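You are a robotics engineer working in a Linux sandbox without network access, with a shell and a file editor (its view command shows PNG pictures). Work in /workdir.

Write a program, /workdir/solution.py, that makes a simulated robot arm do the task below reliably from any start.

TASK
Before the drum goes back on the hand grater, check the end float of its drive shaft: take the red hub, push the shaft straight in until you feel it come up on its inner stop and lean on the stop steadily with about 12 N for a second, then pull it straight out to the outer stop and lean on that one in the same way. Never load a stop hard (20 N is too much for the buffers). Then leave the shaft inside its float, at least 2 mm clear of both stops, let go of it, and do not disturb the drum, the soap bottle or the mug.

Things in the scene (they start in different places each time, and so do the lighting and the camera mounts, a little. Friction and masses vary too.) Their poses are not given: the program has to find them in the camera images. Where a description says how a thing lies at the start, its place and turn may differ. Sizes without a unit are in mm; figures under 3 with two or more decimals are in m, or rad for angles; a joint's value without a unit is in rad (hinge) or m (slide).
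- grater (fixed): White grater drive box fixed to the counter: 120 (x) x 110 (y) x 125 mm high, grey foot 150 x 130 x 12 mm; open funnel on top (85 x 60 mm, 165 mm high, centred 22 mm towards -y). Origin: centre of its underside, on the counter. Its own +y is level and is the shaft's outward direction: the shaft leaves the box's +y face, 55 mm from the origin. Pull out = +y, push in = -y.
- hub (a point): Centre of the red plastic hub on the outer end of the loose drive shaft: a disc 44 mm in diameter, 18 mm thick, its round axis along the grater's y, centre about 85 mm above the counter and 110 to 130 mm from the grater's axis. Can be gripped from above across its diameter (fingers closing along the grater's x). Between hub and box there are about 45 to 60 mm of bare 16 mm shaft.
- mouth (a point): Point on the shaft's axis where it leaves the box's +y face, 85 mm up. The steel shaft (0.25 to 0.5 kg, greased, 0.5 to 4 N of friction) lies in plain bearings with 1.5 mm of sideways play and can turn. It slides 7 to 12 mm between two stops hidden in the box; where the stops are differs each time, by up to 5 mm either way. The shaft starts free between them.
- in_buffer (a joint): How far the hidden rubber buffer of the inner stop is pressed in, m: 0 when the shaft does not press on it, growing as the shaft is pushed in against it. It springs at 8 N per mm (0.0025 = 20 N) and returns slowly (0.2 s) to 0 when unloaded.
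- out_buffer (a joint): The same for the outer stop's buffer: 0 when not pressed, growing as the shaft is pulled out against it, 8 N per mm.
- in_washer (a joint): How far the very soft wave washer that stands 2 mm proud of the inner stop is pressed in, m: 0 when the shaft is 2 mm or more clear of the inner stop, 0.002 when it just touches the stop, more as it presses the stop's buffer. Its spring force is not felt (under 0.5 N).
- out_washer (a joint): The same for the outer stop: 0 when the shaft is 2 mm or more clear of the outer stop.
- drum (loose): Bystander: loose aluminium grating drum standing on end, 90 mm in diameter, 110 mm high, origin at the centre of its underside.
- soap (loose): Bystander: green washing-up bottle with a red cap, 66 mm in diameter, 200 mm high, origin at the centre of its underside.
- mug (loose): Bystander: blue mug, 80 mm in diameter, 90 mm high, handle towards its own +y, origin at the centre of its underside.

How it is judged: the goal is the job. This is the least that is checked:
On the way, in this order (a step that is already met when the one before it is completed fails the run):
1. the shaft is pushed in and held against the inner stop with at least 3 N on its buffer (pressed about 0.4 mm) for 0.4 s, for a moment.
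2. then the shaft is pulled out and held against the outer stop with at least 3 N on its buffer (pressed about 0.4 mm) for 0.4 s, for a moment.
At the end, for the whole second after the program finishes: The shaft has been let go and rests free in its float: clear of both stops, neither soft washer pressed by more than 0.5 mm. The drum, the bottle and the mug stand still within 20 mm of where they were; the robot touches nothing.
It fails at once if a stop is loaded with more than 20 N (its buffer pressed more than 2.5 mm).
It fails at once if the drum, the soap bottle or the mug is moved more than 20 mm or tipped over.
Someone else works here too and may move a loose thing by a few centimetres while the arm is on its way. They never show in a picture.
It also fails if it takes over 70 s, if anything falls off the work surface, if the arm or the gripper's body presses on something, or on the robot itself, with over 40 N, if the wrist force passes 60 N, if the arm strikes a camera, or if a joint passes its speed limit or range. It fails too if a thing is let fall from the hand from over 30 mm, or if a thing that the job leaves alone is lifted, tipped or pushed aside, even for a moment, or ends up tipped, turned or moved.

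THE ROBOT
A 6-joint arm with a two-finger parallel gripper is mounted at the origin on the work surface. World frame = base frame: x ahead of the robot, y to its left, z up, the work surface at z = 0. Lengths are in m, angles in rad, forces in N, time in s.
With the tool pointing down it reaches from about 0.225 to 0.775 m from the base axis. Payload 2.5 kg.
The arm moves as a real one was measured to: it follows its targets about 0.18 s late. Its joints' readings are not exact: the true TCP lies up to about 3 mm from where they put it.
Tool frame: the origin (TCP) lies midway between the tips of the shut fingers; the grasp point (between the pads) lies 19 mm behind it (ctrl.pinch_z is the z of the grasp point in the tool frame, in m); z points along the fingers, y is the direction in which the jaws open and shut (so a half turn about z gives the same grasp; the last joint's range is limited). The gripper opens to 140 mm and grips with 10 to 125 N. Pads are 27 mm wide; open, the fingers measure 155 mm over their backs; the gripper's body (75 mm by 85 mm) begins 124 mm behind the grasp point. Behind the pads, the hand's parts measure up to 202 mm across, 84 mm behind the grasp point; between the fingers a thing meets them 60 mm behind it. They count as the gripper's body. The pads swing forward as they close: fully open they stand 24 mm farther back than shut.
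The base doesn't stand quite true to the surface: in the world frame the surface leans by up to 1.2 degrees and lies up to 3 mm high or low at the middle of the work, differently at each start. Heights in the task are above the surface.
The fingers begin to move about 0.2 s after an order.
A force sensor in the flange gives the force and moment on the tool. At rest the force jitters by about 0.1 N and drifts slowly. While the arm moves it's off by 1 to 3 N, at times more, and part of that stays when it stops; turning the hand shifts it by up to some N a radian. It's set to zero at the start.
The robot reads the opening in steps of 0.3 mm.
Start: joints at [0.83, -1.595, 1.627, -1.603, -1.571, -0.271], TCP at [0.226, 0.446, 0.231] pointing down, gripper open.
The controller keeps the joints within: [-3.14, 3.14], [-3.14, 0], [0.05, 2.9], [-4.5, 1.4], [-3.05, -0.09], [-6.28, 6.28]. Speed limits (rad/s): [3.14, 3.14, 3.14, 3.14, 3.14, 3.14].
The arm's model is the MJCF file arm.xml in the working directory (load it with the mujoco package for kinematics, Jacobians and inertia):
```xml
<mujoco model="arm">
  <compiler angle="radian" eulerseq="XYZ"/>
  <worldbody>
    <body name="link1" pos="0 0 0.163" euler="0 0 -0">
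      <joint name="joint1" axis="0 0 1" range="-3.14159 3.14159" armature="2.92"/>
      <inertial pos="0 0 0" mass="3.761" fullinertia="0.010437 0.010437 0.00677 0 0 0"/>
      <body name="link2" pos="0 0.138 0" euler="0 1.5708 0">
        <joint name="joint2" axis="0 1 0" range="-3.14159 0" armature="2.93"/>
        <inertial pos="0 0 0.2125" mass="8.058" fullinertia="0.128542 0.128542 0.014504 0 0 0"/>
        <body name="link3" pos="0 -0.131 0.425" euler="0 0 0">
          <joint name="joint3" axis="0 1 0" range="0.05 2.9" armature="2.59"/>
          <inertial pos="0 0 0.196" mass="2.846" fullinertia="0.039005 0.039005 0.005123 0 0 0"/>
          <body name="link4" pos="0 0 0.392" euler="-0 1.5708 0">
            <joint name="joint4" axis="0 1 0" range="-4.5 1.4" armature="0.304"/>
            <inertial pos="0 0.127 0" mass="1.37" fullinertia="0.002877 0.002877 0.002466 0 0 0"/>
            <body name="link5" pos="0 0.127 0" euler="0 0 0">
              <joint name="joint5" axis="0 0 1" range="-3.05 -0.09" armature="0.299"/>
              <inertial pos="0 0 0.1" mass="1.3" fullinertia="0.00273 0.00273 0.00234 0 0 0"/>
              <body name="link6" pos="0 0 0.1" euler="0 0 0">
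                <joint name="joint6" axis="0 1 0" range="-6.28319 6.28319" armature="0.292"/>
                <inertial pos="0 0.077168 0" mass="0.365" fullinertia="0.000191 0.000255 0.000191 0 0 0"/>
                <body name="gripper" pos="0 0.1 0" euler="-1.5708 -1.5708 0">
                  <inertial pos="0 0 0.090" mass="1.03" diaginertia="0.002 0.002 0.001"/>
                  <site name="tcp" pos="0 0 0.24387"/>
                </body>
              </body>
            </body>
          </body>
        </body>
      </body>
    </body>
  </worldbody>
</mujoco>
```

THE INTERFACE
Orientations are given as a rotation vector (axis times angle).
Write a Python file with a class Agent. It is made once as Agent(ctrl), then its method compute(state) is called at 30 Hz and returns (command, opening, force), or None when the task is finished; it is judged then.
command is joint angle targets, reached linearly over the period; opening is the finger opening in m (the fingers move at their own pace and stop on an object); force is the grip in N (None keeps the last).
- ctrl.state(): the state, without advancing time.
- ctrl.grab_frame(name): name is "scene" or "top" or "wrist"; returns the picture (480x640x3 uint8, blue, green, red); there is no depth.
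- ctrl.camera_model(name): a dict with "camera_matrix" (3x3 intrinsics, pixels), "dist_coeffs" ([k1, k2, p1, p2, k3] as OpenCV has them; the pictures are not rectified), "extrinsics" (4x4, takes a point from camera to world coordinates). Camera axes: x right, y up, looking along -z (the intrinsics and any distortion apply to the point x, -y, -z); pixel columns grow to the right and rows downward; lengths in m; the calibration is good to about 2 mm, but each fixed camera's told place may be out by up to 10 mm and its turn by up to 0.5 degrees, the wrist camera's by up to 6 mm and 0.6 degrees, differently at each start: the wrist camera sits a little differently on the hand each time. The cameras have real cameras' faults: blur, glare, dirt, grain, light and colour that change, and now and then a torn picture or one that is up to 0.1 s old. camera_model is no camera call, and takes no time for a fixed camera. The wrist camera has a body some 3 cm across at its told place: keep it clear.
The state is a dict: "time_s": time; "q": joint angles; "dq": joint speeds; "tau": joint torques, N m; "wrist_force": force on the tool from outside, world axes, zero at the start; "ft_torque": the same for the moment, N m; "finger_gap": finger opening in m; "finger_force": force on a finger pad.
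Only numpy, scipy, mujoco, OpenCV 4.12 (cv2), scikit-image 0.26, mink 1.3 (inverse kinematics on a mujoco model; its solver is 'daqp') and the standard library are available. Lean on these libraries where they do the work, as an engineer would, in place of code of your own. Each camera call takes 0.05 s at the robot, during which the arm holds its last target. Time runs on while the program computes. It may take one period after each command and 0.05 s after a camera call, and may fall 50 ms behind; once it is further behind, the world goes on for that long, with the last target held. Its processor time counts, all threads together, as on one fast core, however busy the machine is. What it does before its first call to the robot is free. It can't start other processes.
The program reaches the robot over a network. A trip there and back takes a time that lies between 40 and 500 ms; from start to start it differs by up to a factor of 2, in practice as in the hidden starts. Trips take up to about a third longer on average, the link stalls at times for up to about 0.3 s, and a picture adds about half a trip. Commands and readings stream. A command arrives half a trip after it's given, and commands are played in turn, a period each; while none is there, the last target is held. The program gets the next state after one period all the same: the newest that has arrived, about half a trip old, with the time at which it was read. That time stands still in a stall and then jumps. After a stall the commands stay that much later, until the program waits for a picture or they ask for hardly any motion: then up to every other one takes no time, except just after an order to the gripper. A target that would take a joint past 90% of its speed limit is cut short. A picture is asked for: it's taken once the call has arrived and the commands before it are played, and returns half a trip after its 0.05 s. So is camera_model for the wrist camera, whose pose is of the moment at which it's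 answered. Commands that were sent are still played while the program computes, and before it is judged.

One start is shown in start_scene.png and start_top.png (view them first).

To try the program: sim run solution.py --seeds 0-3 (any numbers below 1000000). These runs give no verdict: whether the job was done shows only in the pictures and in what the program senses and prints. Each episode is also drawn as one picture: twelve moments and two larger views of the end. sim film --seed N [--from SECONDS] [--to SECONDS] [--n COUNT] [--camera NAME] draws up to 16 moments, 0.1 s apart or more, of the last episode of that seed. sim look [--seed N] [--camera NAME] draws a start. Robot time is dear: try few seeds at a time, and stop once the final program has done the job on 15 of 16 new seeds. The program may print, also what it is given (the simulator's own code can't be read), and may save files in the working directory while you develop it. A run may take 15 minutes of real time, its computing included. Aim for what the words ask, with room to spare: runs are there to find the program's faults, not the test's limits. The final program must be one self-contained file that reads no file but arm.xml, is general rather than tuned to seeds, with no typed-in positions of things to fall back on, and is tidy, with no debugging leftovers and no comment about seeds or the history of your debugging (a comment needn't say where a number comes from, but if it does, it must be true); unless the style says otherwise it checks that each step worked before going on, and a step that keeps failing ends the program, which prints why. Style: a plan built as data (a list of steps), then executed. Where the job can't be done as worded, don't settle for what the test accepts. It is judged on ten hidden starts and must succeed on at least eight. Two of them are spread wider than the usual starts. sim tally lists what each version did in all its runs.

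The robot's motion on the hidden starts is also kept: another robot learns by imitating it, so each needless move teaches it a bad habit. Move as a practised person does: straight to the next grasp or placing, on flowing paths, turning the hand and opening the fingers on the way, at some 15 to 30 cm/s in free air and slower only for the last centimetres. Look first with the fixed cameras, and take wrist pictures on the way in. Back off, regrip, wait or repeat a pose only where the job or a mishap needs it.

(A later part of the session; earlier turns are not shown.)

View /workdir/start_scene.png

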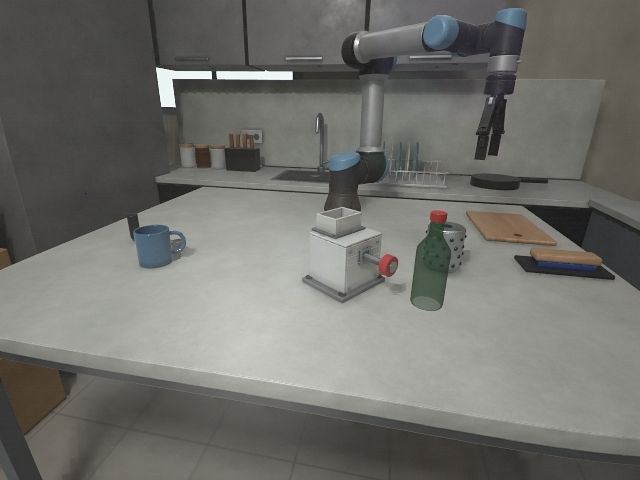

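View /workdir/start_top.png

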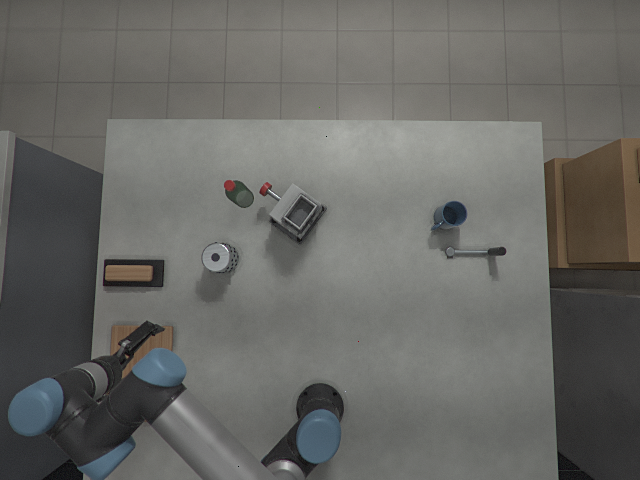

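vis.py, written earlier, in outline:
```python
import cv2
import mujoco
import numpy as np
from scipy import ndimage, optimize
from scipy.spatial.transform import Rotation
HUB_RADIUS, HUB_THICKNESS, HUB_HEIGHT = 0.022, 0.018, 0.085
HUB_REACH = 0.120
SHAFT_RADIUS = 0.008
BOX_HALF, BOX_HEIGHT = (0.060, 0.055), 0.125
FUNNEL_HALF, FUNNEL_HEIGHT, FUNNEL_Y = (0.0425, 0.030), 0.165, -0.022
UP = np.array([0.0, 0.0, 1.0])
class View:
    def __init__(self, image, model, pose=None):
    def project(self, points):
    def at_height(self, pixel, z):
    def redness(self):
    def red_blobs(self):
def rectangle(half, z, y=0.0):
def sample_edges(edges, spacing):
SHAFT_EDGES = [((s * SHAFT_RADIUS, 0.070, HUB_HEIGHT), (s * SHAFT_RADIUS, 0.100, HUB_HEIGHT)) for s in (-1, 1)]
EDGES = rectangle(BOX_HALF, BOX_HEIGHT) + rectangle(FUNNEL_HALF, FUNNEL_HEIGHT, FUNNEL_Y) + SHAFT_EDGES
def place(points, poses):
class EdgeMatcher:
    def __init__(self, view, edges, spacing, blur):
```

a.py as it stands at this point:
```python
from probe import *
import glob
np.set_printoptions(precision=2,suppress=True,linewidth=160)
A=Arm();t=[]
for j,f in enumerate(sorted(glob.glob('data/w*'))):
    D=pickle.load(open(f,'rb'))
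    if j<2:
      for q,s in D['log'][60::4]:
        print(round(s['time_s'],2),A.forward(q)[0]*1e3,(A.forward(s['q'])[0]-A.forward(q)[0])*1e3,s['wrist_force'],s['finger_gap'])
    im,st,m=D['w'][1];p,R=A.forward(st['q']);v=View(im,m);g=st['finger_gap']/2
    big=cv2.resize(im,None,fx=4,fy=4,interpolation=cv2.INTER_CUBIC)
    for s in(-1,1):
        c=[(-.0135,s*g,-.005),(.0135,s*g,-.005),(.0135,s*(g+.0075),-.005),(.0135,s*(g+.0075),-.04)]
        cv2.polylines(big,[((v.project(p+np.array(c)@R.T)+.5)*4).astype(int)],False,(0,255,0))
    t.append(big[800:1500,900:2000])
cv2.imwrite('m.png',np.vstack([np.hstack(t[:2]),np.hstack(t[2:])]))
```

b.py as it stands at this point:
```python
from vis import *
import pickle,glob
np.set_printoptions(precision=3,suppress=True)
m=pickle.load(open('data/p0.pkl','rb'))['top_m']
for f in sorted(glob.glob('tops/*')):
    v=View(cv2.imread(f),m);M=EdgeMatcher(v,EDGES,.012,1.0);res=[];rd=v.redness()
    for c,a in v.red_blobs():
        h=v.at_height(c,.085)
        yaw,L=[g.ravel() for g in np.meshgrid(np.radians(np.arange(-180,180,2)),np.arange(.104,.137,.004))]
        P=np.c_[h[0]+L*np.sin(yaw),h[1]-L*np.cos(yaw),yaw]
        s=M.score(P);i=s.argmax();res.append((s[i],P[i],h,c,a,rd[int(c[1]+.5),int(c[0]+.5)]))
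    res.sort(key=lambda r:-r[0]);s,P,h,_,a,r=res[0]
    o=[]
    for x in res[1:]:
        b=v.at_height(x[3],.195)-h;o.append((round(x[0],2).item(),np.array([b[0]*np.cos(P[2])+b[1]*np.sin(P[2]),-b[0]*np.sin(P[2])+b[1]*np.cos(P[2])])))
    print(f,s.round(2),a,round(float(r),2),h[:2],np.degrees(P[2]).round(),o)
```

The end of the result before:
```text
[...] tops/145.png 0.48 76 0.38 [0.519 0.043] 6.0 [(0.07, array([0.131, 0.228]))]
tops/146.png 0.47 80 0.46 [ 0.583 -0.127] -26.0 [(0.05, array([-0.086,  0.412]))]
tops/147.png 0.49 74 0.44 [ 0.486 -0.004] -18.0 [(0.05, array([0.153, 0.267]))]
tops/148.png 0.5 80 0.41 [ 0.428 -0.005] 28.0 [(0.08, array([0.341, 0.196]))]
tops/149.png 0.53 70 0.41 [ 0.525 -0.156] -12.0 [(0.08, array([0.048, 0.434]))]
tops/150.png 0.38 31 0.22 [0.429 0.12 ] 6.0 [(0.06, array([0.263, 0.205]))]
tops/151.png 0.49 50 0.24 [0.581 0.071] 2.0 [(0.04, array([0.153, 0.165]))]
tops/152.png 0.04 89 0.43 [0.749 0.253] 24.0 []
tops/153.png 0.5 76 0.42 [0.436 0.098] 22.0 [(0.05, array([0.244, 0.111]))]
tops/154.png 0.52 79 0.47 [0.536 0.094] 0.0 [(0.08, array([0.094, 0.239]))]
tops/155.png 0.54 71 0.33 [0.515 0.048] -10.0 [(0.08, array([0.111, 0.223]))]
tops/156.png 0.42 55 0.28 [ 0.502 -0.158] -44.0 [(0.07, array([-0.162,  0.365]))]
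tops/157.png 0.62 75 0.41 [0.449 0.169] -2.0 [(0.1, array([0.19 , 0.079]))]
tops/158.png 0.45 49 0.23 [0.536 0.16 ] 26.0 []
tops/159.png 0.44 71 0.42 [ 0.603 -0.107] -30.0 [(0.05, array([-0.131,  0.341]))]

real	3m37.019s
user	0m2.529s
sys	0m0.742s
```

```bash
cd /workdir; cat > a.py <<'E'
from vis import *
import pickle
m=pickle.load(open('data/p0.pkl','rb'))['top_m'];t=[]
for s in (115,152,150,158):
    v=View(cv2.imread(f'tops/{s}.png'),m)
    c=lambda a:cv2.resize(a[130:320,170:430],None,fx=2,fy=2,interpolation=cv2.INTER_CUBIC)
    t.append(np.vstack([c(v.image),c(cv2.cvtColor(np.clip(v.redness()*1000+60,0,255).astype(np.uint8),cv2.COLOR_GRAY2BGR))]))
cv2.imwrite('m.png',np.hstack(t))
E
python3 a.py
```

View /workdir/m.png

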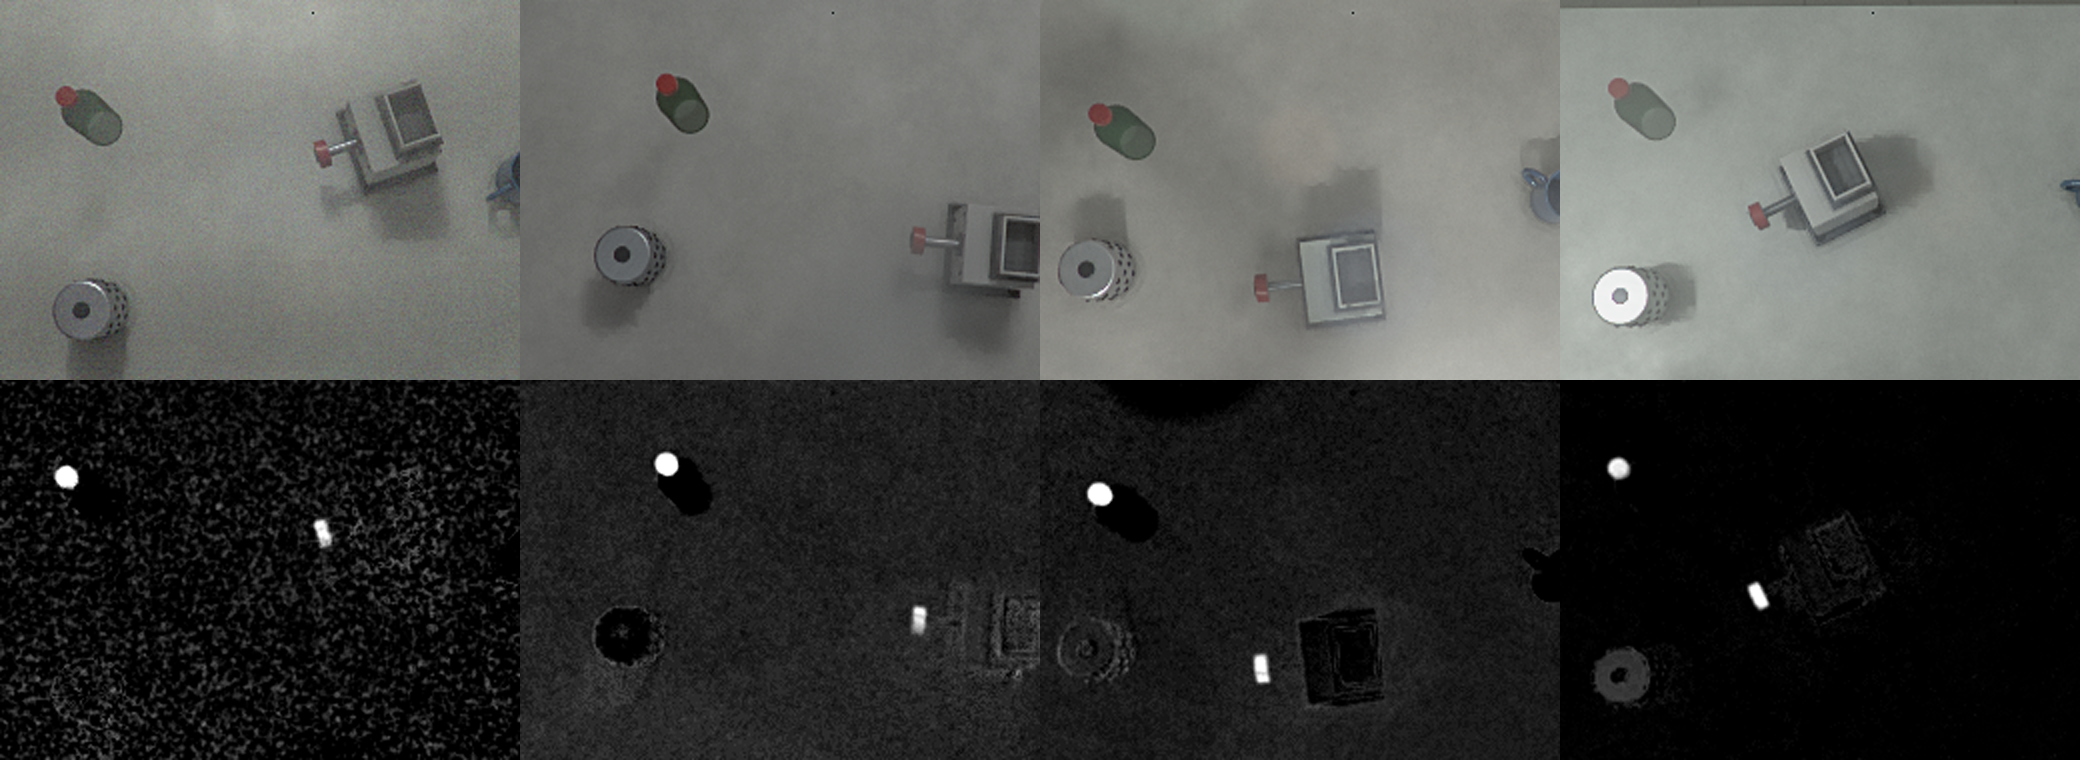

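```bash
cd /workdir; cat > solution.py <<'E'
"""Check the end float of the hand grater's drive shaft.

The grater is found in a fixed camera's picture and again, more exactly, from the wrist. The hand
takes the hub from above, leans on the inner and then the outer stop under force control, and
leaves the shaft midway between the two. PLAN, at the end of the file, lists the steps.
"""
from collections import deque

import cv2
import mujoco
import numpy as np
from scipy import ndimage, optimize
from scipy.spatial.transform import Rotation

PERIOD = 1 / 30
UP = np.array([0.0, 0.0, 1.0])

# The grater, in its own frame.
HUB_DIAMETER, HUB_HEIGHT = 0.044, 0.085
HUB_REACHES = np.arange(0.104, 0.137, 0.004)
SHAFT_RADIUS = 0.008
BOX_HALF, BOX_HEIGHT = (0.060, 0.055), 0.125
FOOT_FRONT, FOOT_HEIGHT = 0.065, 0.012
FUNNEL_HALF, FUNNEL_HEIGHT, FUNNEL_Y = (0.0425, 0.030), 0.165, -0.022
BUFFER_STIFFNESS = 8000.0
FLOAT_RANGE = (0.007, 0.012)
INWARD, OUTWARD = -1, 1

# The hand.
OPENING, GRIP_FORCE = 0.075, 50.0
PAD_HALF_WIDTH, PAD_THICKNESS = 0.0135, 0.0075
TIP_SETBACK = 0.005  # of the fingertips behind the TCP, at OPENING

# Motion in free air.
TRAVEL_HEIGHT = 0.27  # well over the bottle
LOOK_HEIGHT = 0.17
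TRAVEL_SPEED, APPROACH_SPEED = 0.28, 0.15

# Force control.
LEAN_FORCE, LEAN_TOLERANCE, LEAN_TIME = 12.0, 1.5, 1.1
SLIDE_SPEED = 0.006
SIDE_DEADBAND, SIDE_GAIN, SIDE_SPEED = 1.5, 0.0003, 0.002
FORCE_LIMIT = 35.0


class StepFailed(Exception):
    """A step did not have the effect it should have had."""


# ---------------------------------------------------------------- vision

class View:
    """A picture together with the model of the camera that took it."""

    def __init__(self, image, model, pose):
        self.image = image
        self.matrix = np.asarray(model["camera_matrix"], float)
        self.distortion = np.asarray(model["dist_coeffs"], float)
        self.axes = pose[:3, :3] * [1, -1, -1]
        self.origin = pose[:3, 3]

    def project(self, points):
        """Pixels of points; cv2.projectPoints would also work out Jacobians, too slow for searches."""
        local = (points - self.origin) @ self.axes
        x, y = local[..., 0] / local[..., 2], local[..., 1] / local[..., 2]
        k1, k2, p1, p2, k3 = self.distortion
        r2 = x * x + y * y
        radial = 1 + r2 * (k1 + r2 * (k2 + r2 * k3))
        bent = np.stack([x * radial + 2 * p1 * x * y + p2 * (r2 + 2 * x * x),
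                         y * radial + 2 * p2 * x * y + p1 * (r2 + 2 * y * y)], -1)
        return bent * np.diag(self.matrix)[:2] + self.matrix[:2, 2]

    def at_height(self, pixels, z):
        """The points at height z that the pixels show."""
        pixels = np.asarray(pixels, float).reshape(-1, 1, 2)
        xy = cv2.undistortPoints(pixels, self.matrix, self.distortion)[:, 0]
        rays = np.c_[xy, np.ones(len(xy))] @ self.axes.T
        return self.origin + rays * (z - self.origin[2]) / rays[:, 2:]


def hub_candidates(view, blur):
    """Centres of the red things that would be about as wide as the hub at its height, reddest first."""
    smooth = cv2.GaussianBlur(view.image, (0, 0), blur).astype(np.float32)
    cast = np.median(smooth[::8, ::8].reshape(-1, 3), axis=0) + 1
    blue, green, red = cv2.split(smooth * (cast.mean() / cast))
    redness = (red - np.maximum(green, blue) - np.abs(green - blue)) / (red + 20)
    mask = cv2.morphologyEx((redness > 0.07).astype(np.uint8), cv2.MORPH_OPEN, np.ones((3, 3), np.uint8))
    labels, _ = ndimage.label(mask)
    found = []
    for label, window in enumerate(ndimage.find_objects(labels), 1):
        blob = np.where(labels[window] == label, redness[window], 0)
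        strength = np.percentile(blob[blob > 0], 80)
        pixels = np.argwhere(blob > 0.4 * strength)[:, ::-1] + (window[1].start, window[0].start)
        outline = view.at_height(cv2.convexHull(pixels.astype(np.float32)), HUB_HEIGHT)
        centre, size, _ = cv2.minAreaRect(outline[:, :2].astype(np.float32))
        if 0.65 < max(size) / HUB_DIAMETER < 1.4:
            found.append((strength, np.array([*centre, HUB_HEIGHT])))
    return [centre for _, centre in sorted(found, key=lambda item: -item[0])]


def polyline(*corners):
    return list(zip(corners, corners[1:]))


def rectangle(half, z, y=0.0):
    signs = ((1, 1), (-1, 1), (-1, -1), (1, -1), (1, 1))
    return polyline(*[(sx * half[0], y + sy * half[1], z) for sx, sy in signs])


def crosswise(y, z):
    return polyline((-0.05, y, z), (0.05, y, z))


def finger_edges(gap):
    """Outline of both fingertips in the tool frame."""
    edges = []
    for side in (-1, 1):
        inner, outer = side * gap / 2, side * (gap / 2 + PAD_THICKNESS)
        edges += polyline((-PAD_HALF_WIDTH, inner, -TIP_SETBACK), (PAD_HALF_WIDTH, inner, -TIP_SETBACK),
                          (PAD_HALF_WIDTH, outer, -TIP_SETBACK), (PAD_HALF_WIDTH, outer, -TIP_SETBACK - 0.03))
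    return edges


SHAFT_EDGES = [((x, 0.070, HUB_HEIGHT), (x, 0.100, HUB_HEIGHT)) for x in (-SHAFT_RADIUS, SHAFT_RADIUS)]
EDGES_FROM_ABOVE = (SHAFT_EDGES + rectangle(BOX_HALF, BOX_HEIGHT)
                    + rectangle(FUNNEL_HALF, FUNNEL_HEIGHT, FUNNEL_Y))
EDGES_FROM_WRIST = (SHAFT_EDGES + crosswise(BOX_HALF[1], BOX_HEIGHT)
                    + crosswise(BOX_HALF[1], FOOT_HEIGHT) + crosswise(FOOT_FRONT, 0.0))


def place(points, poses):
    """The points moved by each planar pose (x, y, yaw)."""
    x, y, yaw = (poses[..., i, None] for i in range(3))
    cos, sin = np.cos(yaw), np.sin(yaw)
    px, py, pz = points.T
    return np.stack(np.broadcast_arrays(x + cos * px - sin * py, y + sin * px + cos * py, pz), -1)


class EdgeMatcher:
    """Finds the planar pose at which a wire frame lies along a picture's edges."""

    def __init__(self, view, edges, spacing, blur):
        self.view = view
        points, ahead = [], []
        for start, end in np.array(edges, float):
            length = np.linalg.norm(end - start)
            count = max(2, round(length / spacing))
            samples = start + np.outer((np.arange(count) + 0.5) / count, end - start)
            points.append(samples)
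            ahead.append(samples + 0.001 * (end - start) / length)
        self.points, self.ahead = np.vstack(points), np.vstack(ahead)
        grey = cv2.cvtColor(view.image, cv2.COLOR_BGR2GRAY).astype(np.float32)
        grey = np.log(cv2.GaussianBlur(grey, (0, 0), blur) + 20)
        self.gradient = [cv2.Sobel(grey, cv2.CV_32F, dx, 1 - dx, scale=blur / 8) for dx in (1, 0)]

    def score(self, poses):
        """Near 0 for chance, rising towards 1 as every sample lies on a strong, parallel edge."""
        pixels = self.view.project(place(self.points, poses))
        along = self.view.project(place(self.ahead, poses)) - pixels
        along /= np.linalg.norm(along, axis=-1, keepdims=True)
        gx, gy = (ndimage.map_coordinates(g, [pixels[..., 1], pixels[..., 0]], order=1) for g in self.gradient)
        across = np.abs(gx * along[..., 1] - gy * along[..., 0])
        skew = np.abs(gx * along[..., 0] + gy * along[..., 1])
        return np.mean((across - skew) / (np.hypot(gx, gy) + 0.04), -1)

    def best(self, poses):
        scores = self.score(poses)
        return poses[scores.argmax()], scores.max()

    def refine(self, pose):
        simplex = pose + np.vstack([np.zeros(3), np.diag([0.001, 0.001, 0.015])])
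        result = optimize.minimize(lambda p: -self.score(p), pose, method="Nelder-Mead",
                                   options=dict(initial_simplex=simplex, xatol=3e-4, fatol=1e-3, maxfev=80))
        return result.x, -result.fun


def grater_poses(hub, yaws):
    """The grater poses, at the given yaws, that put the hub where it was seen."""
    yaw, reach = (grid.ravel() for grid in np.meshgrid(yaws, HUB_REACHES))
    return np.c_[hub[0] + reach * np.sin(yaw), hub[1] - reach * np.cos(yaw), yaw]


def grater_from_above(view):
    """(hub, yaw) of the red thing that has the grater's box behind it, or None."""
    matcher = EdgeMatcher(view, EDGES_FROM_ABOVE, spacing=0.012, blur=1.0)
    yaws = np.radians(np.arange(-180, 180, 2))
    for hub in hub_candidates(view, blur=0.8)[:5]:
        pose, score = matcher.best(grater_poses(hub, yaws))
        if score > 0.28:
            return hub, matcher.refine(pose)[0][2]
    return None


def grater_from_wrist(view, hub, yaw):
    """A better (hub, yaw) near the given ones, or None."""
    near = [seen for seen in hub_candidates(view, blur=1.2) if np.linalg.norm(seen - hub) < 0.04]
    if not near:
        return None
    matcher = EdgeMatcher(view, EDGES_FROM_WRIST, spacing=0.004, blur=2.0)
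    pose, _ = matcher.best(grater_poses(near[0], yaw + np.radians(np.arange(-5, 5.1, 0.5))))
    pose, score = matcher.refine(pose)
    return (near[0], pose[2]) if score > 0.2 else None


def corrected_mount(image, model, mount, gap):
    """The wrist camera's pose on the hand, set right by where it sees the fingertips, or None."""
    matcher = EdgeMatcher(View(image, model, mount), finger_edges(gap), spacing=0.002, blur=1.5)
    shifts = np.arange(-0.011, 0.0111, 0.001)
    pose, _ = matcher.best(np.array([(x, y, 0.0) for x in shifts for y in shifts]))
    (x, y, yaw), score = matcher.refine(pose)
    if score < 0.3:
        return None
    return np.linalg.inv(transform(Rotation.from_euler("z", yaw).as_matrix(), (x, y, 0.0))) @ mount


# ---------------------------------------------------------------- kinematics

def transform(axes, origin):
    pose = np.eye(4)
    pose[:3, :3], pose[:3, 3] = axes, origin
    return pose


def pointing_down(heading):
    """Axes of a tool that points down with its x at the given heading."""
    return Rotation.from_euler("xz", [np.pi, heading]).as_matrix()


def bezier(corners, u):
    u = np.asarray(u)[:, None]
    a, b, c, d = corners
    return (1 - u) ** 3 * a + 3 * u * (1 - u) ** 2 * b + 3 * u ** 2 * (1 - u) * c + u ** 3 * d


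def progress(length, speed, ramp):
    """The share of a path covered after each period, speeding up and slowing down over `ramp` s."""
    duration = max(length / speed + ramp, 2 * ramp)
    times = np.linspace(0, duration, int(np.ceil(duration / PERIOD)) + 2)[1:-1]
    pace = np.sin(np.pi / 2 * np.clip(np.minimum(times, duration - times) / ramp, 0, 1)) ** 2
    return np.cumsum(pace) / pace.sum()


class Arm:
    def __init__(self):
        self.model = mujoco.MjModel.from_xml_path("arm.xml")
        self.data = mujoco.MjData(self.model)
        self.site = self.model.site("tcp").id

    def forward(self, q):
        self.data.qpos[:] = q
        mujoco.mj_kinematics(self.model, self.data)
        return transform(self.data.site_xmat[self.site].reshape(3, 3), self.data.site_xpos[self.site])

    def inverse(self, q, position, axes):
        """The joint angles near q that give the tool pose."""
        jacobian = np.zeros((6, 6))
        for _ in range(20):
            pose = self.forward(q)
            error = np.r_[position - pose[:3, 3], Rotation.from_matrix(axes @ pose[:3, :3].T).as_rotvec()]
            if np.linalg.norm(error) < 1e-6 and np.all(np.clip(q, *self.model.jnt_range.T) == q):
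                return q
            mujoco.mj_comPos(self.model, self.data)
            mujoco.mj_jacSite(self.model, self.data, jacobian[:3], jacobian[3:], self.site)
            q = q + np.linalg.lstsq(jacobian, error, rcond=None)[0]
        raise StepFailed(f"{np.round(position, 3)} is out of reach")


# ---------------------------------------------------------------- the robot program

class Agent:
    """Runs PLAN. Each step is a generator that yields once per control period."""

    def __init__(self, ctrl):
        self.ctrl = ctrl
        self.arm = Arm()
        self.state = ctrl.state()
        self.q = np.array(self.state["q"])
        tool = self.arm.forward(self.q)
        self.target, self.heading = tool[:3, 3], np.arctan2(tool[1, 0], tool[0, 0])
        self.opening = self.state["finger_gap"]
        self.wrist_model = ctrl.camera_model("wrist")
        self.mount = np.linalg.inv(tool) @ self.wrist_model["extrinsics"]
        self.hub = self.yaw = None
        self.force_zero = np.zeros(3)
        self.forces = deque(maxlen=3)
        self.stops = {}
        self.commands = self.execute(PLAN)

    def compute(self, state):
        self.state = state
        self.forces.append(state["wrist_force"])
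        return next(self.commands, None)

    def execute(self, plan):
        for name, step, arguments in plan:
            try:
                for _ in step(self, **arguments):
                    self.q = self.arm.inverse(self.q, self.target, pointing_down(self.heading))
                    yield self.q, self.opening, GRIP_FORCE
            except StepFailed as reason:
                print(f"Stopped at '{name}': {reason}.")
                yield np.array(self.state["q"]), OPENING, GRIP_FORCE
                return
        print("End float checked.")

    # What the robot senses.

    @property
    def now(self):
        return self.state["time_s"]

    @property
    def position(self):
        return self.arm.forward(self.state["q"])[:3, 3]

    @property
    def force(self):
        return np.mean(self.forces, axis=0) - self.force_zero

    @property
    def axis(self):
        """The shaft's outward direction."""
        return np.array([-np.sin(self.yaw), np.cos(self.yaw), 0.0])

    # Building blocks of the steps.

    def check_force(self):
        if np.linalg.norm(self.force) > FORCE_LIMIT:
            raise StepFailed(f"unexpected force of {np.linalg.norm(self.force):.0f} N on the hand")

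    def follow(self, corners, speed, ramp):
        """Move along a Bezier curve from the present target, turning the jaws square to the shaft."""
        path = bezier([self.target, *corners], np.linspace(0, 1, 200))
        arc = np.r_[0, np.cumsum(np.linalg.norm(np.diff(path, axis=0), axis=1))]
        start = self.heading
        turn = (self.yaw + np.pi / 2 - start + np.pi) % (2 * np.pi) - np.pi
        for share in progress(arc[-1], speed, ramp):
            self.check_force()
            self.target = np.array([np.interp(share * arc[-1], arc, column) for column in path.T])
            self.heading = start + turn * share
            yield

    def wait_until(self, done, timeout, complaint):
        deadline = self.now + timeout
        while not done():
            if self.now > deadline:
                raise StepFailed(complaint)
            yield

    def arrive(self, tolerance):
        yield from self.wait_until(lambda: np.linalg.norm(self.position - self.target) < tolerance,
                                   3.0, "the hand did not reach its target")

    def comply(self):
        """Give way to forces across the shaft, so that it does not bind in its bearings."""
        self.check_force()
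        side = self.force - self.axis * (self.force @ self.axis)
        size = np.linalg.norm(side)
        if size > SIDE_DEADBAND:
            self.target = self.target + side / size * min(SIDE_GAIN * (size - SIDE_DEADBAND), SIDE_SPEED) * PERIOD

    def check_grip(self):
        if abs(self.state["finger_gap"] - HUB_DIAMETER) > 0.005:
            raise StepFailed(f"the fingers are {self.state['finger_gap'] * 1000:.0f} mm apart, not on the hub")

    # The steps.

    def find_grater(self, cameras):
        for name in cameras:
            model = self.ctrl.camera_model(name)
            found = grater_from_above(View(self.ctrl.grab_frame(name), model, np.array(model["extrinsics"])))
            if found:
                self.hub, self.yaw = found
                return
            yield
        raise StepFailed("no red hub with a grater behind it was seen")

    def travel(self):
        self.opening = OPENING
        halfway = (self.target + self.hub) / 2
        corners = [(*halfway[:2], TRAVEL_HEIGHT), (*self.hub[:2], TRAVEL_HEIGHT), (*self.hub[:2], LOOK_HEIGHT)]
        yield from self.follow(np.array(corners), TRAVEL_SPEED, ramp=0.5)

    def sight_hub(self, tries):
        for _ in range(tries):
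            image = self.ctrl.grab_frame("wrist")
            state = self.ctrl.state()
            mount = corrected_mount(image, self.wrist_model, self.mount, state["finger_gap"])
            if mount is not None:
                view = View(image, self.wrist_model, self.arm.forward(state["q"]) @ mount)
                found = grater_from_wrist(view, self.hub, self.yaw)
                if found:
                    self.hub, self.yaw = found
                    return
            yield
        raise StepFailed("the wrist camera did not show the hub and the fingertips")

    def descend(self):
        grasp = self.hub + UP * (self.ctrl.pinch_z - TIP_SETBACK / 2)
        drop = self.target[2] - grasp[2]
        yield from self.follow([grasp + UP * 0.75 * drop, grasp + UP * 0.6 * drop, grasp], APPROACH_SPEED, ramp=0.35)
        yield from self.arrive(0.005)

    def grip(self):
        self.opening = 0.0
        untouched = deque([self.force + self.force_zero], maxlen=6)
        gaps = deque(maxlen=6)
        deadline = self.now + 3.0
        while len(gaps) < gaps.maxlen or np.ptp(gaps) > 0.0005:
            if self.now > deadline:
                raise StepFailed("the fingers did not close")
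            if self.state["finger_gap"] > HUB_DIAMETER + 0.010:
                untouched.append(self.state["wrist_force"])
                self.force_zero = np.mean(untouched, axis=0)
            else:
                gaps.append(self.state["finger_gap"])
                self.comply()
            yield
        self.check_grip()

    def lean(self, direction):
        push = direction * self.axis
        start = self.position @ push
        deadline = self.now + 15.0
        held = []
        while not held or self.now - held[0][0] < LEAN_TIME:
            self.check_grip()
            self.comply()
            place_, load = self.position @ push, -self.force @ push
            if place_ - start > FLOAT_RANGE[1] + 0.008 or self.now > deadline:
                raise StepFailed("no stop was felt")
            goal = place_ + (LEAN_FORCE + 1 - load) / BUFFER_STIFFNESS
            step = np.clip(0.3 * (goal - self.target @ push), -SLIDE_SPEED * PERIOD, SLIDE_SPEED * PERIOD)
            self.target = self.target + push * step
            if abs(load - LEAN_FORCE - 1) < LEAN_TOLERANCE:
                held.append((self.now, place_, load))
            else:
                held.clear()
            yield
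        _, place_, load = np.mean(held[len(held) // 2:], axis=0)
        self.stops[direction] = direction * (place_ - load / BUFFER_STIFFNESS)
        print(f"Leaned with {load:.1f} N.")

    def centre(self):
        print(self.stops[OUTWARD] - self.stops[INWARD])
        middle = (self.stops[INWARD] + self.stops[OUTWARD]) / 2
        way = middle - self.target @ self.axis
        for share in np.diff(progress(abs(way), 0.015, ramp=0.2), prepend=0):
            self.comply()
            self.target = self.target + self.axis * way * share
            yield
        yield from self.arrive(0.0003)

    def release(self):
        self.opening = OPENING
        yield from self.wait_until(lambda: self.state["finger_gap"] > HUB_DIAMETER + 0.008,
                                   3.0, "the fingers did not open")

    def withdraw(self):
        rise = UP * (LOOK_HEIGHT - self.target[2])
        yield from self.follow([self.target + rise * k / 3 for k in (1, 2, 3)], TRAVEL_SPEED, ramp=0.4)
        yield from self.arrive(0.01)


PLAN = [
    ("find the grater", Agent.find_grater, {"cameras": ("top", "top", "top", "scene", "scene")}),
    ("travel to above the hub", Agent.travel, {}),
    ("sight the hub from the wrist", Agent.sight_hub, {"tries": 4}),
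    ("descend around the hub", Agent.descend, {}),
    ("grip the hub", Agent.grip, {}),
    ("lean on the inner stop", Agent.lean, {"direction": INWARD}),
    ("lean on the outer stop", Agent.lean, {"direction": OUTWARD}),
    ("centre the shaft in its float", Agent.centre, {}),
    ("let go", Agent.release, {}),
    ("withdraw", Agent.withdraw, {}),
]
E
cat > b.py <<'E'
from solution import *
import solution as S,pickle,glob,time
np.set_printoptions(precision=4,suppress=True)
sc=[];o=EdgeMatcher.refine
def r(s,p):
    x=o(s,p);sc.append((s,x));return x
EdgeMatcher.refine=r
m=pickle.load(open('data/p0.pkl','rb'))['top_m'];out=[]
for f in sorted(glob.glob('tops/*')):
    v=View(cv2.imread(f),m,m['extrinsics']);t=time.process_time();x=grater_from_above(v)
    out.append((len(hub_candidates(v,.8)),sc[-1][1][1] if x else 0,time.process_time()-t))
print(np.min(out,0),np.max(out,0))
A=Arm();T=[]
for f in sorted(glob.glob('data/w*')):
    D=pickle.load(open(f,'rb'))
    for n in('scene','top'):
        x=grater_from_above(View(D[n],D[n+'_m'],D[n+'_m']['extrinsics']));print(n,x,sc[-1][1][1])
    row=[]
    for im,st,m in D['w']:
        t=time.process_time()
        mt=np.linalg.inv(A.forward(D['log'][0][1]['q']))@D['wrist_m']['extrinsics']
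        mc=corrected_mount(im,m,mt,st['finger_gap']);v=View(im,m,A.forward(st['q'])@mc)
        y=grater_from_wrist(v,*x);print('  ',y,sc[-2][1],sc[-1][1],round(time.process_time()-t,3))
        big=cv2.resize(im,None,fx=2,fy=2)
        for M,(p,_) in sc[-2:]:
            for u in M.view.project(place(M.points,p)):cv2.circle(big,tuple(((u+.5)*2).astype(int)),1,(0,255,0),-1)
        cv2.circle(big,tuple(((v.project(y[0])+.5)*2).astype(int)),2,(255,255,0),-1)
        row.append(big[360:860,450:1000])
    T.append(np.vstack(row[::2]))
cv2.imwrite('m.png',np.hstack(T))
E
OMP_NUM_THREADS=1 python3 b.py
```

View /workdir/m.png

```text
[2.     0.4356 0.0875] [19.      0.6304  0.1725]
scene None 0.451039526366386
top (array([ 0.4788, -0.121 ,  0.085 ]), np.float64(-0.37486486523851137)) 0.486026555069939
   (array([ 0.4729, -0.1225,  0.085 ]), np.float64(-0.32009395758186215)) (array([-0.0049,  0.0014,  0.0006]), np.float64(0.6083348454587632)) (array([ 0.4367, -0.2325, -0.3201]), np.float64(0.3466801560118108)) 0.08
   (array([ 0.4729, -0.1228,  0.085 ]), np.float64(-0.3204178752711565)) (array([-0.0049,  0.0014, -0.0001]), np.float64(0.6101879106458913)) (array([ 0.4366, -0.233 , -0.3204]), np.float64(0.3467542778381559)) 0.066
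   (array([ 0.4723, -0.1224,  0.085 ]), np.float64(-0.33049365992616686)) (array([-0.0049,  0.0014, -0.0031]), np.float64(0.6390955909632332)) (array([ 0.4343, -0.2313, -0.3305]), np.float64(0.3309246231793614)) 0.063
scene None 0.3309246231793614
top (array([ 0.5788, -0.0942,  0.085 ]), np.float64(-0.30404412030740924)) 0.5262140282253285
   (array([ 0.5766, -0.0913,  0.085 ]), np.float64(-0.2539276600027208)) (array([-0.0012,  0.0001, -0.0139]), np.float64(0.593465178079334)) (array([ 0.5482, -0.2016, -0.2539]), np.float64(0.37194004604305103)) 0.069
   (array([ 0.5764, -0.0916,  0.085 ]), np.float64(-0.25844519315520587)) (array([-0.0012,  0.0001, -0.0146]), np.float64(0.5858537993147924)) (array([ 0.547 , -0.2019, -0.2584]), np.float64(0.3778308343210286)) 0.074
   (array([ 0.5763, -0.0914,  0.085 ]), np.float64(-0.25657652062081554)) (array([-0.0011,  0.0003, -0.0084]), np.float64(0.557480158918361)) (array([ 0.5472, -0.2017, -0.2566]), np.float64(0.36851340143972955)) 0.077
scene None 0.36851340143972955
top (array([0.628 , 0.1028, 0.085 ]), np.float64(0.1926818379671572)) 0.5398362597723769
   (array([0.6386, 0.086 , 0.085 ]), np.float64(0.22075613890745446)) (array([-0.0033, -0.004 , -0.0055]), np.float64(0.6107930988893683)) (array([ 0.6639, -0.0249,  0.2208]), np.float64(0.42463148195122874)) 0.054
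   (array([0.6386, 0.0854, 0.085 ]), np.float64(0.2111293960784565)) (array([-0.0032, -0.004 , -0.0052]), np.float64(0.6009232999376809)) (array([ 0.6633, -0.0262,  0.2111]), np.float64(0.4395582082844279)) 0.055
   (array([0.6386, 0.0859, 0.085 ]), np.float64(0.21610559549269356)) (array([-0.0034, -0.0037, -0.0137]), np.float64(0.6662089007095466)) (array([ 0.6624, -0.0252,  0.2161]), np.float64(0.4280199056991451)) 0.069
scene None 0.4280199056991451
top (array([ 0.6703, -0.0148,  0.085 ]), np.float64(-0.5264840989442822)) 0.5168821406039554
   (array([ 0.6599, -0.0212,  0.085 ]), np.float64(-0.536306392453807)) (array([-0.0047,  0.0019, -0.0187]), np.float64(0.585874862325118)) (array([ 0.5993, -0.1228, -0.5363]), np.float64(0.3737612857260216)) 0.073
   (array([ 0.6594, -0.0219,  0.085 ]), np.float64(-0.52552913356987)) (array([-0.0044,  0.0018, -0.0099]), np.float64(0.5875444217946088)) (array([ 0.5996, -0.1245, -0.5255]), np.float64(0.37778270398993946)) 0.09
   (array([ 0.6594, -0.0218,  0.085 ]), np.float64(-0.5278744617304323)) (array([-0.0046,  0.0021, -0.0165]), np.float64(0.55171324171264)) (array([ 0.5993, -0.1246, -0.5279]), np.float64(0.39924762932722974)) 0.08
```

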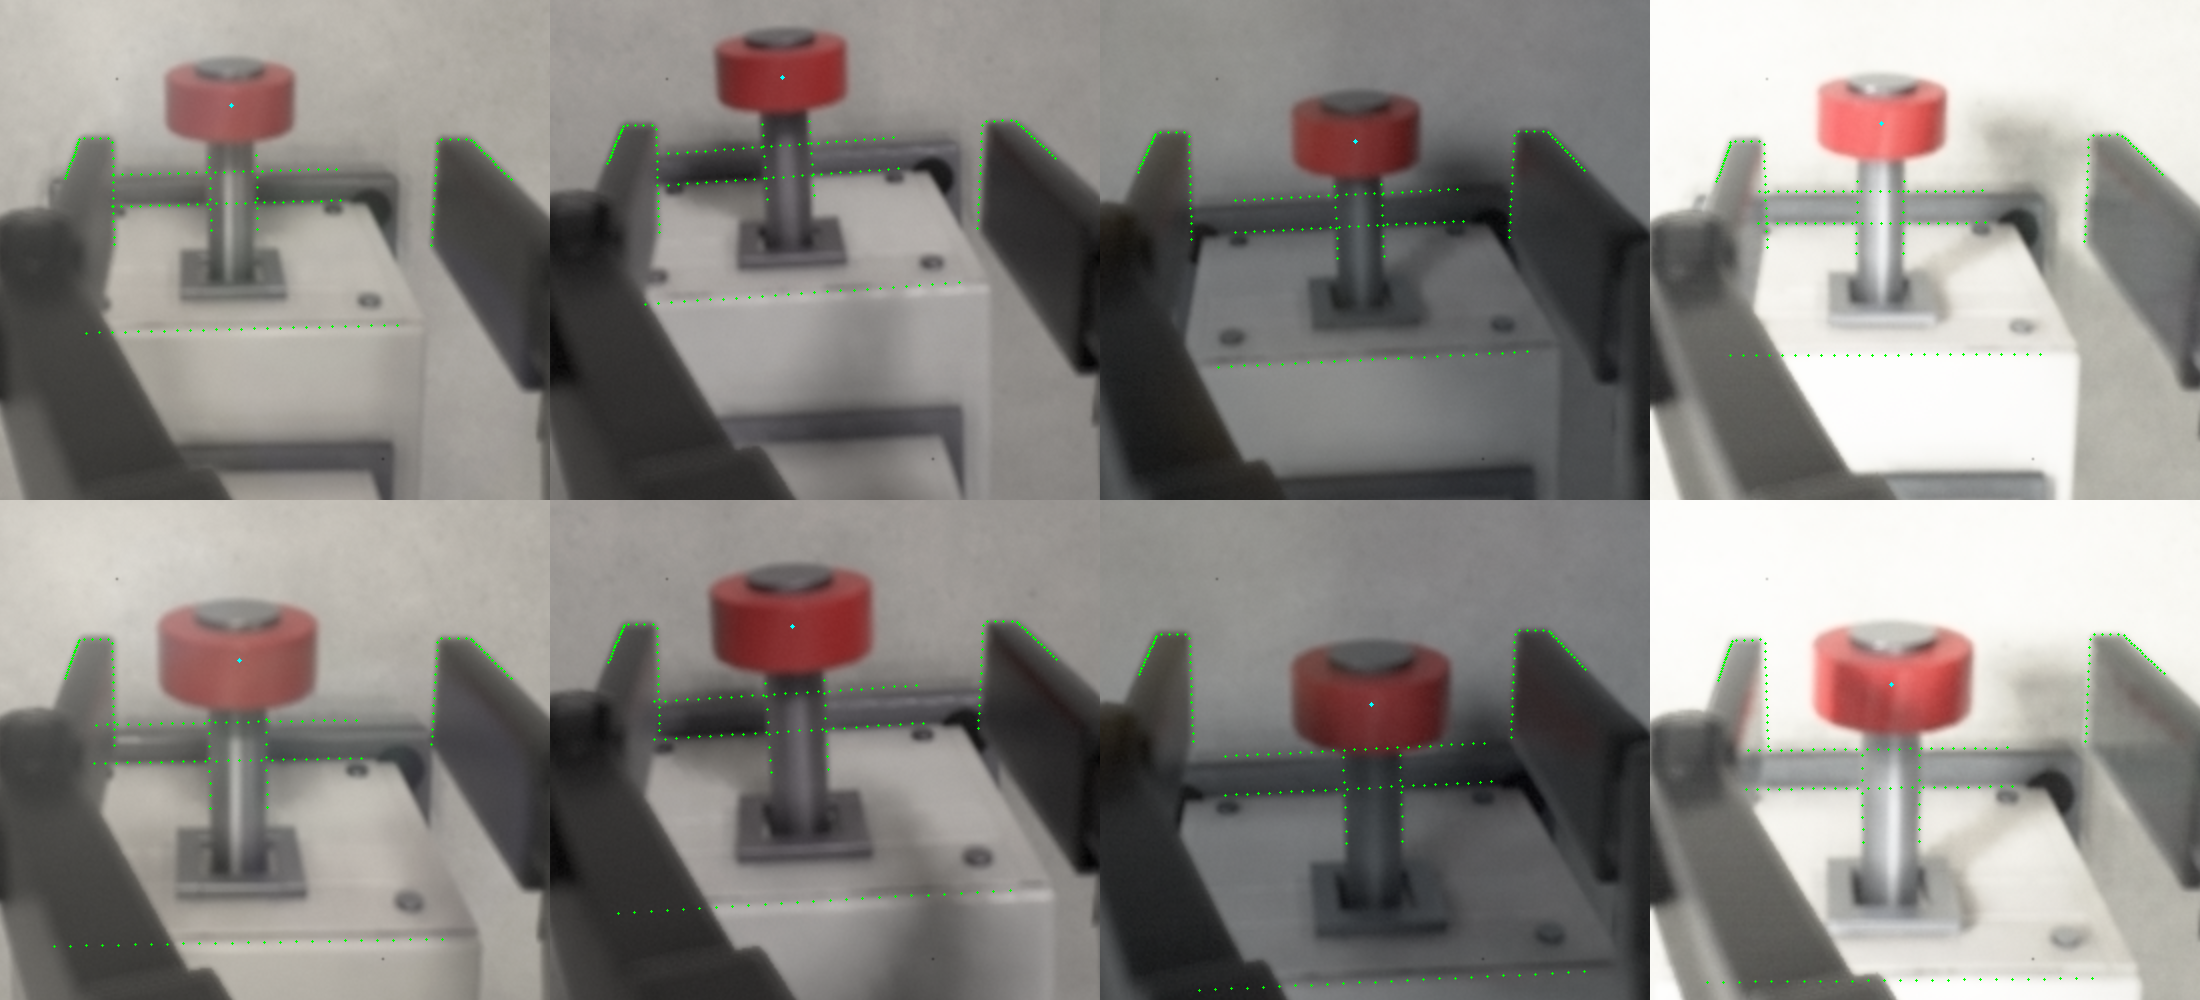

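```bash
cd /workdir; python3 - <<'E'
s=open('solution.py').read()
a=s.index('def grater_from_wrist');b=s.index('def corrected_mount')
s=s[:a]+'''def grater_from_wrist(view, hub, yaw):
    """A better (hub, yaw) near the given ones, or None. The yaw is that of the box's crosswise edges."""
    near = [seen for seen in hub_candidates(view, blur=1.2) if np.linalg.norm(seen - hub) < 0.045]
    grey = cv2.GaussianBlur(cv2.cvtColor(view.image, cv2.COLOR_BGR2GRAY), (0, 0), 1.0)
    segments = cv2.createLineSegmentDetector(quant=1.0).detect(grey)[0]
    if not near or segments is None:
        return None
    ends = Rotation.from_euler("z", -yaw).apply(view.at_height(segments, HUB_HEIGHT) - near[0]).reshape(-1, 2, 3)
    x, y, _ = ends.mean(axis=1).T
    dx, dy, _ = (ends[:, 1] - ends[:, 0]).T
    length, slope = np.hypot(dx, dy), (np.arctan2(dy, dx) + np.pi / 2) % np.pi - np.pi / 2
    on_box = (np.abs(x) < BOX_HALF[0]) & (-0.14 < y) & (y < -0.015) & (length > 0.02) & (np.abs(slope) < 0.12)
    if length[on_box].sum() < 0.05:
        return None
    return near[0], yaw + np.quantile(slope[on_box], 0.5, weights=length[on_box] ** 2, method="inverted_cdf")


'''+s[b:]
s=s.replace('''    (x, y, yaw), score = matcher.refine(pose)
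    if score < 0.3:
        return None
    return np.linalg.inv(transform(Rotation.from_euler("z", yaw).as_matrix(), (x, y, 0.0))) @ mount
''','''    (x, y, _), score = matcher.refine(pose)
    return transform(np.eye(3), (-x, -y, 0.0)) @ mount if score > 0.3 else None
''')
a=s.index('SHAFT_EDGES =');b=s.index('def place')
s=s[:a]+'''GRATER_EDGES = (rectangle(BOX_HALF, BOX_HEIGHT) + rectangle(FUNNEL_HALF, FUNNEL_HEIGHT, FUNNEL_Y)
                + [((x, 0.070, HUB_HEIGHT), (x, 0.100, HUB_HEIGHT)) for x in (-SHAFT_RADIUS, SHAFT_RADIUS)])


'''+s[b:]
s=s.replace('''def crosswise(y, z):
    return polyline((-0.05, y, z), (0.05, y, z))


''','').replace('FOOT_FRONT, FOOT_HEIGHT = 0.065, 0.012\n','')
a=s.index('def grater_poses');b=s.index('def grater_from_wrist')
s=s[:a]+'''def grater_from_above(view):
    """(hub, yaw) of the red thing that has the grater's box behind it, or None."""
    matcher = EdgeMatcher(view, GRATER_EDGES, spacing=0.012, blur=1.0)
    yaw, reach = (grid.ravel() for grid in np.meshgrid(np.radians(np.arange(-180, 180, 2)), HUB_REACHES))
    for hub in hub_candidates(view, blur=0.8)[:8]:
        pose, score = matcher.best(np.c_[hub[0] + reach * np.sin(yaw), hub[1] - reach * np.cos(yaw), yaw])
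        if score > 0.28:
            return hub, matcher.refine(pose)[0][2]
    return None


'''+s[b:]
s=s.replace('''    def find_grater(self, cameras):
        for name in cameras:
            model = self.ctrl.camera_model(name)
            found = grater_from_above(View(self.ctrl.grab_frame(name), model, np.array(model["extrinsics"])))''','''    def find_grater(self, tries):
        model = self.ctrl.camera_model("top")
        for _ in range(tries):
            found = grater_from_above(View(self.ctrl.grab_frame("top"), model, np.array(model["extrinsics"])))''').replace('{"cameras": ("top", "top", "top", "scene", "scene")}','{"tries": 5}')
open('solution.py','w').write(s)
E
cat > b.py <<'E'
from solution import *
import pickle,glob,time
np.set_printoptions(precision=4,suppress=True)
A=Arm()
for f in sorted(glob.glob('data/w*')):
    D=pickle.load(open(f,'rb'));n='top'
    x=grater_from_above(View(D[n],D[n+'_m'],D[n+'_m']['extrinsics']));print(n,x[0],np.degrees(x[1]))
    for im,st,m in D['w']:
        t=time.process_time()
        mt=np.linalg.inv(A.forward(D['log'][0][1]['q']))@D['wrist_m']['extrinsics']
        mc=corrected_mount(im,m,mt,st['finger_gap']);v=View(im,m,A.forward(st['q'])@mc)
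        y=grater_from_wrist(v,*x);print('  ',y[0],np.degrees(y[1]),round(time.process_time()-t,3))
E
OMP_NUM_THREADS=1 python3 b.py
cat > devtail.py <<'E'

import pickle
_A=Agent
class Agent(_A):
    def __init__(s,ctrl):
        s.log=[];s.frames=[];s.cur=''
        class C:
            pinch_z=ctrl.pinch_z
            def state(_):return ctrl.state()
            def camera_model(_,n):return ctrl.camera_model(n)
            def grab_frame(_,n):
                im=ctrl.grab_frame(n);s.frames.append((n,im,ctrl.state()));return im
        def wrap(name,f):
            def g(a,**k):
                s.cur=name;yield from f(a,**k)
            return g
        PLAN[:]=[(n,wrap(n,f),k) for n,f,k in PLAN]
        _A.__init__(s,C())
    def compute(s,st):
        r=_A.compute(s,st)
        s.log.append((s.cur,st,s.target.copy(),s.position.copy(),s.force_zero.copy()))
        if r is None:
            k='data/r%d_%d.pkl'%(s.hub[0]*1e3,s.hub[1]*1e3);print(k,np.degrees(s.yaw).round(1),[f[0] for f in s.frames])
            pickle.dump(dict(log=s.log,frames=s.frames,hub=s.hub,yaw=s.yaw,stops=s.stops,model=s.wrist_model,mount=s.mount),open(k,'wb'))
        return r
E
cat solution.py devtail.py > dev.py; sim run dev.py --seeds 0-1
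```

```text
top [ 0.4788 -0.121   0.085 ] -21.478174665907066
   [ 0.4729 -0.1225  0.085 ] -19.136755533471497 0.06
   [ 0.4729 -0.1228  0.085 ] -19.004219738138517 0.06
   [ 0.4723 -0.1224  0.085 ] -19.01201276139939 0.06
top [ 0.5788 -0.0942  0.085 ] -17.420444879382394
   [ 0.5766 -0.0914  0.085 ] -15.155157412788089 0.068
   [ 0.5764 -0.0916  0.085 ] -15.3938050856524 0.065
   [ 0.5763 -0.0915  0.085 ] -15.7068698532667 0.066
top [0.628  0.1028 0.085 ] 11.039856104341693
   [0.6386 0.0861 0.085 ] 12.868607111652045 0.065
   [0.6387 0.0855 0.085 ] 12.591609427464158 0.064
   [0.6389 0.086  0.085 ] 13.073377207209132 0.064
top [ 0.6703 -0.0148  0.085 ] -30.165316850255408
   [ 0.6601 -0.0213  0.085 ] -29.703100835485085 0.065
   [ 0.6595 -0.022   0.085 ] -29.839588192712995 0.07
   [ 0.6595 -0.0219  0.085 ] -30.285524948020292 0.068
seed 0: ran (21.77 s, 0.07 s of it while the program computed)
  peaks (forces smoothed over 0.04 s; joint_speed as a share of its limit): {'wrist_N': 5.74, 'joint_speed': 0.19}
  printed:
    Stopped at 'lean on the inner stop': no stop was felt.
    data/r661_-22.pkl -29.8 ['top', 'wrist']
seed 1: ran (21.17 s, 0.06 s of it while the program computed)
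  peaks (forces smoothed over 0.04 s; joint_speed as a share of its limit): {'wrist_N': 5.88, 'joint_speed': 0.28}
  printed:
    Stopped at 'lean on the inner stop': no stop was felt.
    data/r639_85.pkl 13.3 ['top', 'wrist']
seed 0 drawn, picture: /workdir/pics/film_10_0.png
seed 1 drawn, picture: /workdir/pics/film_10_1.png
2 run
```

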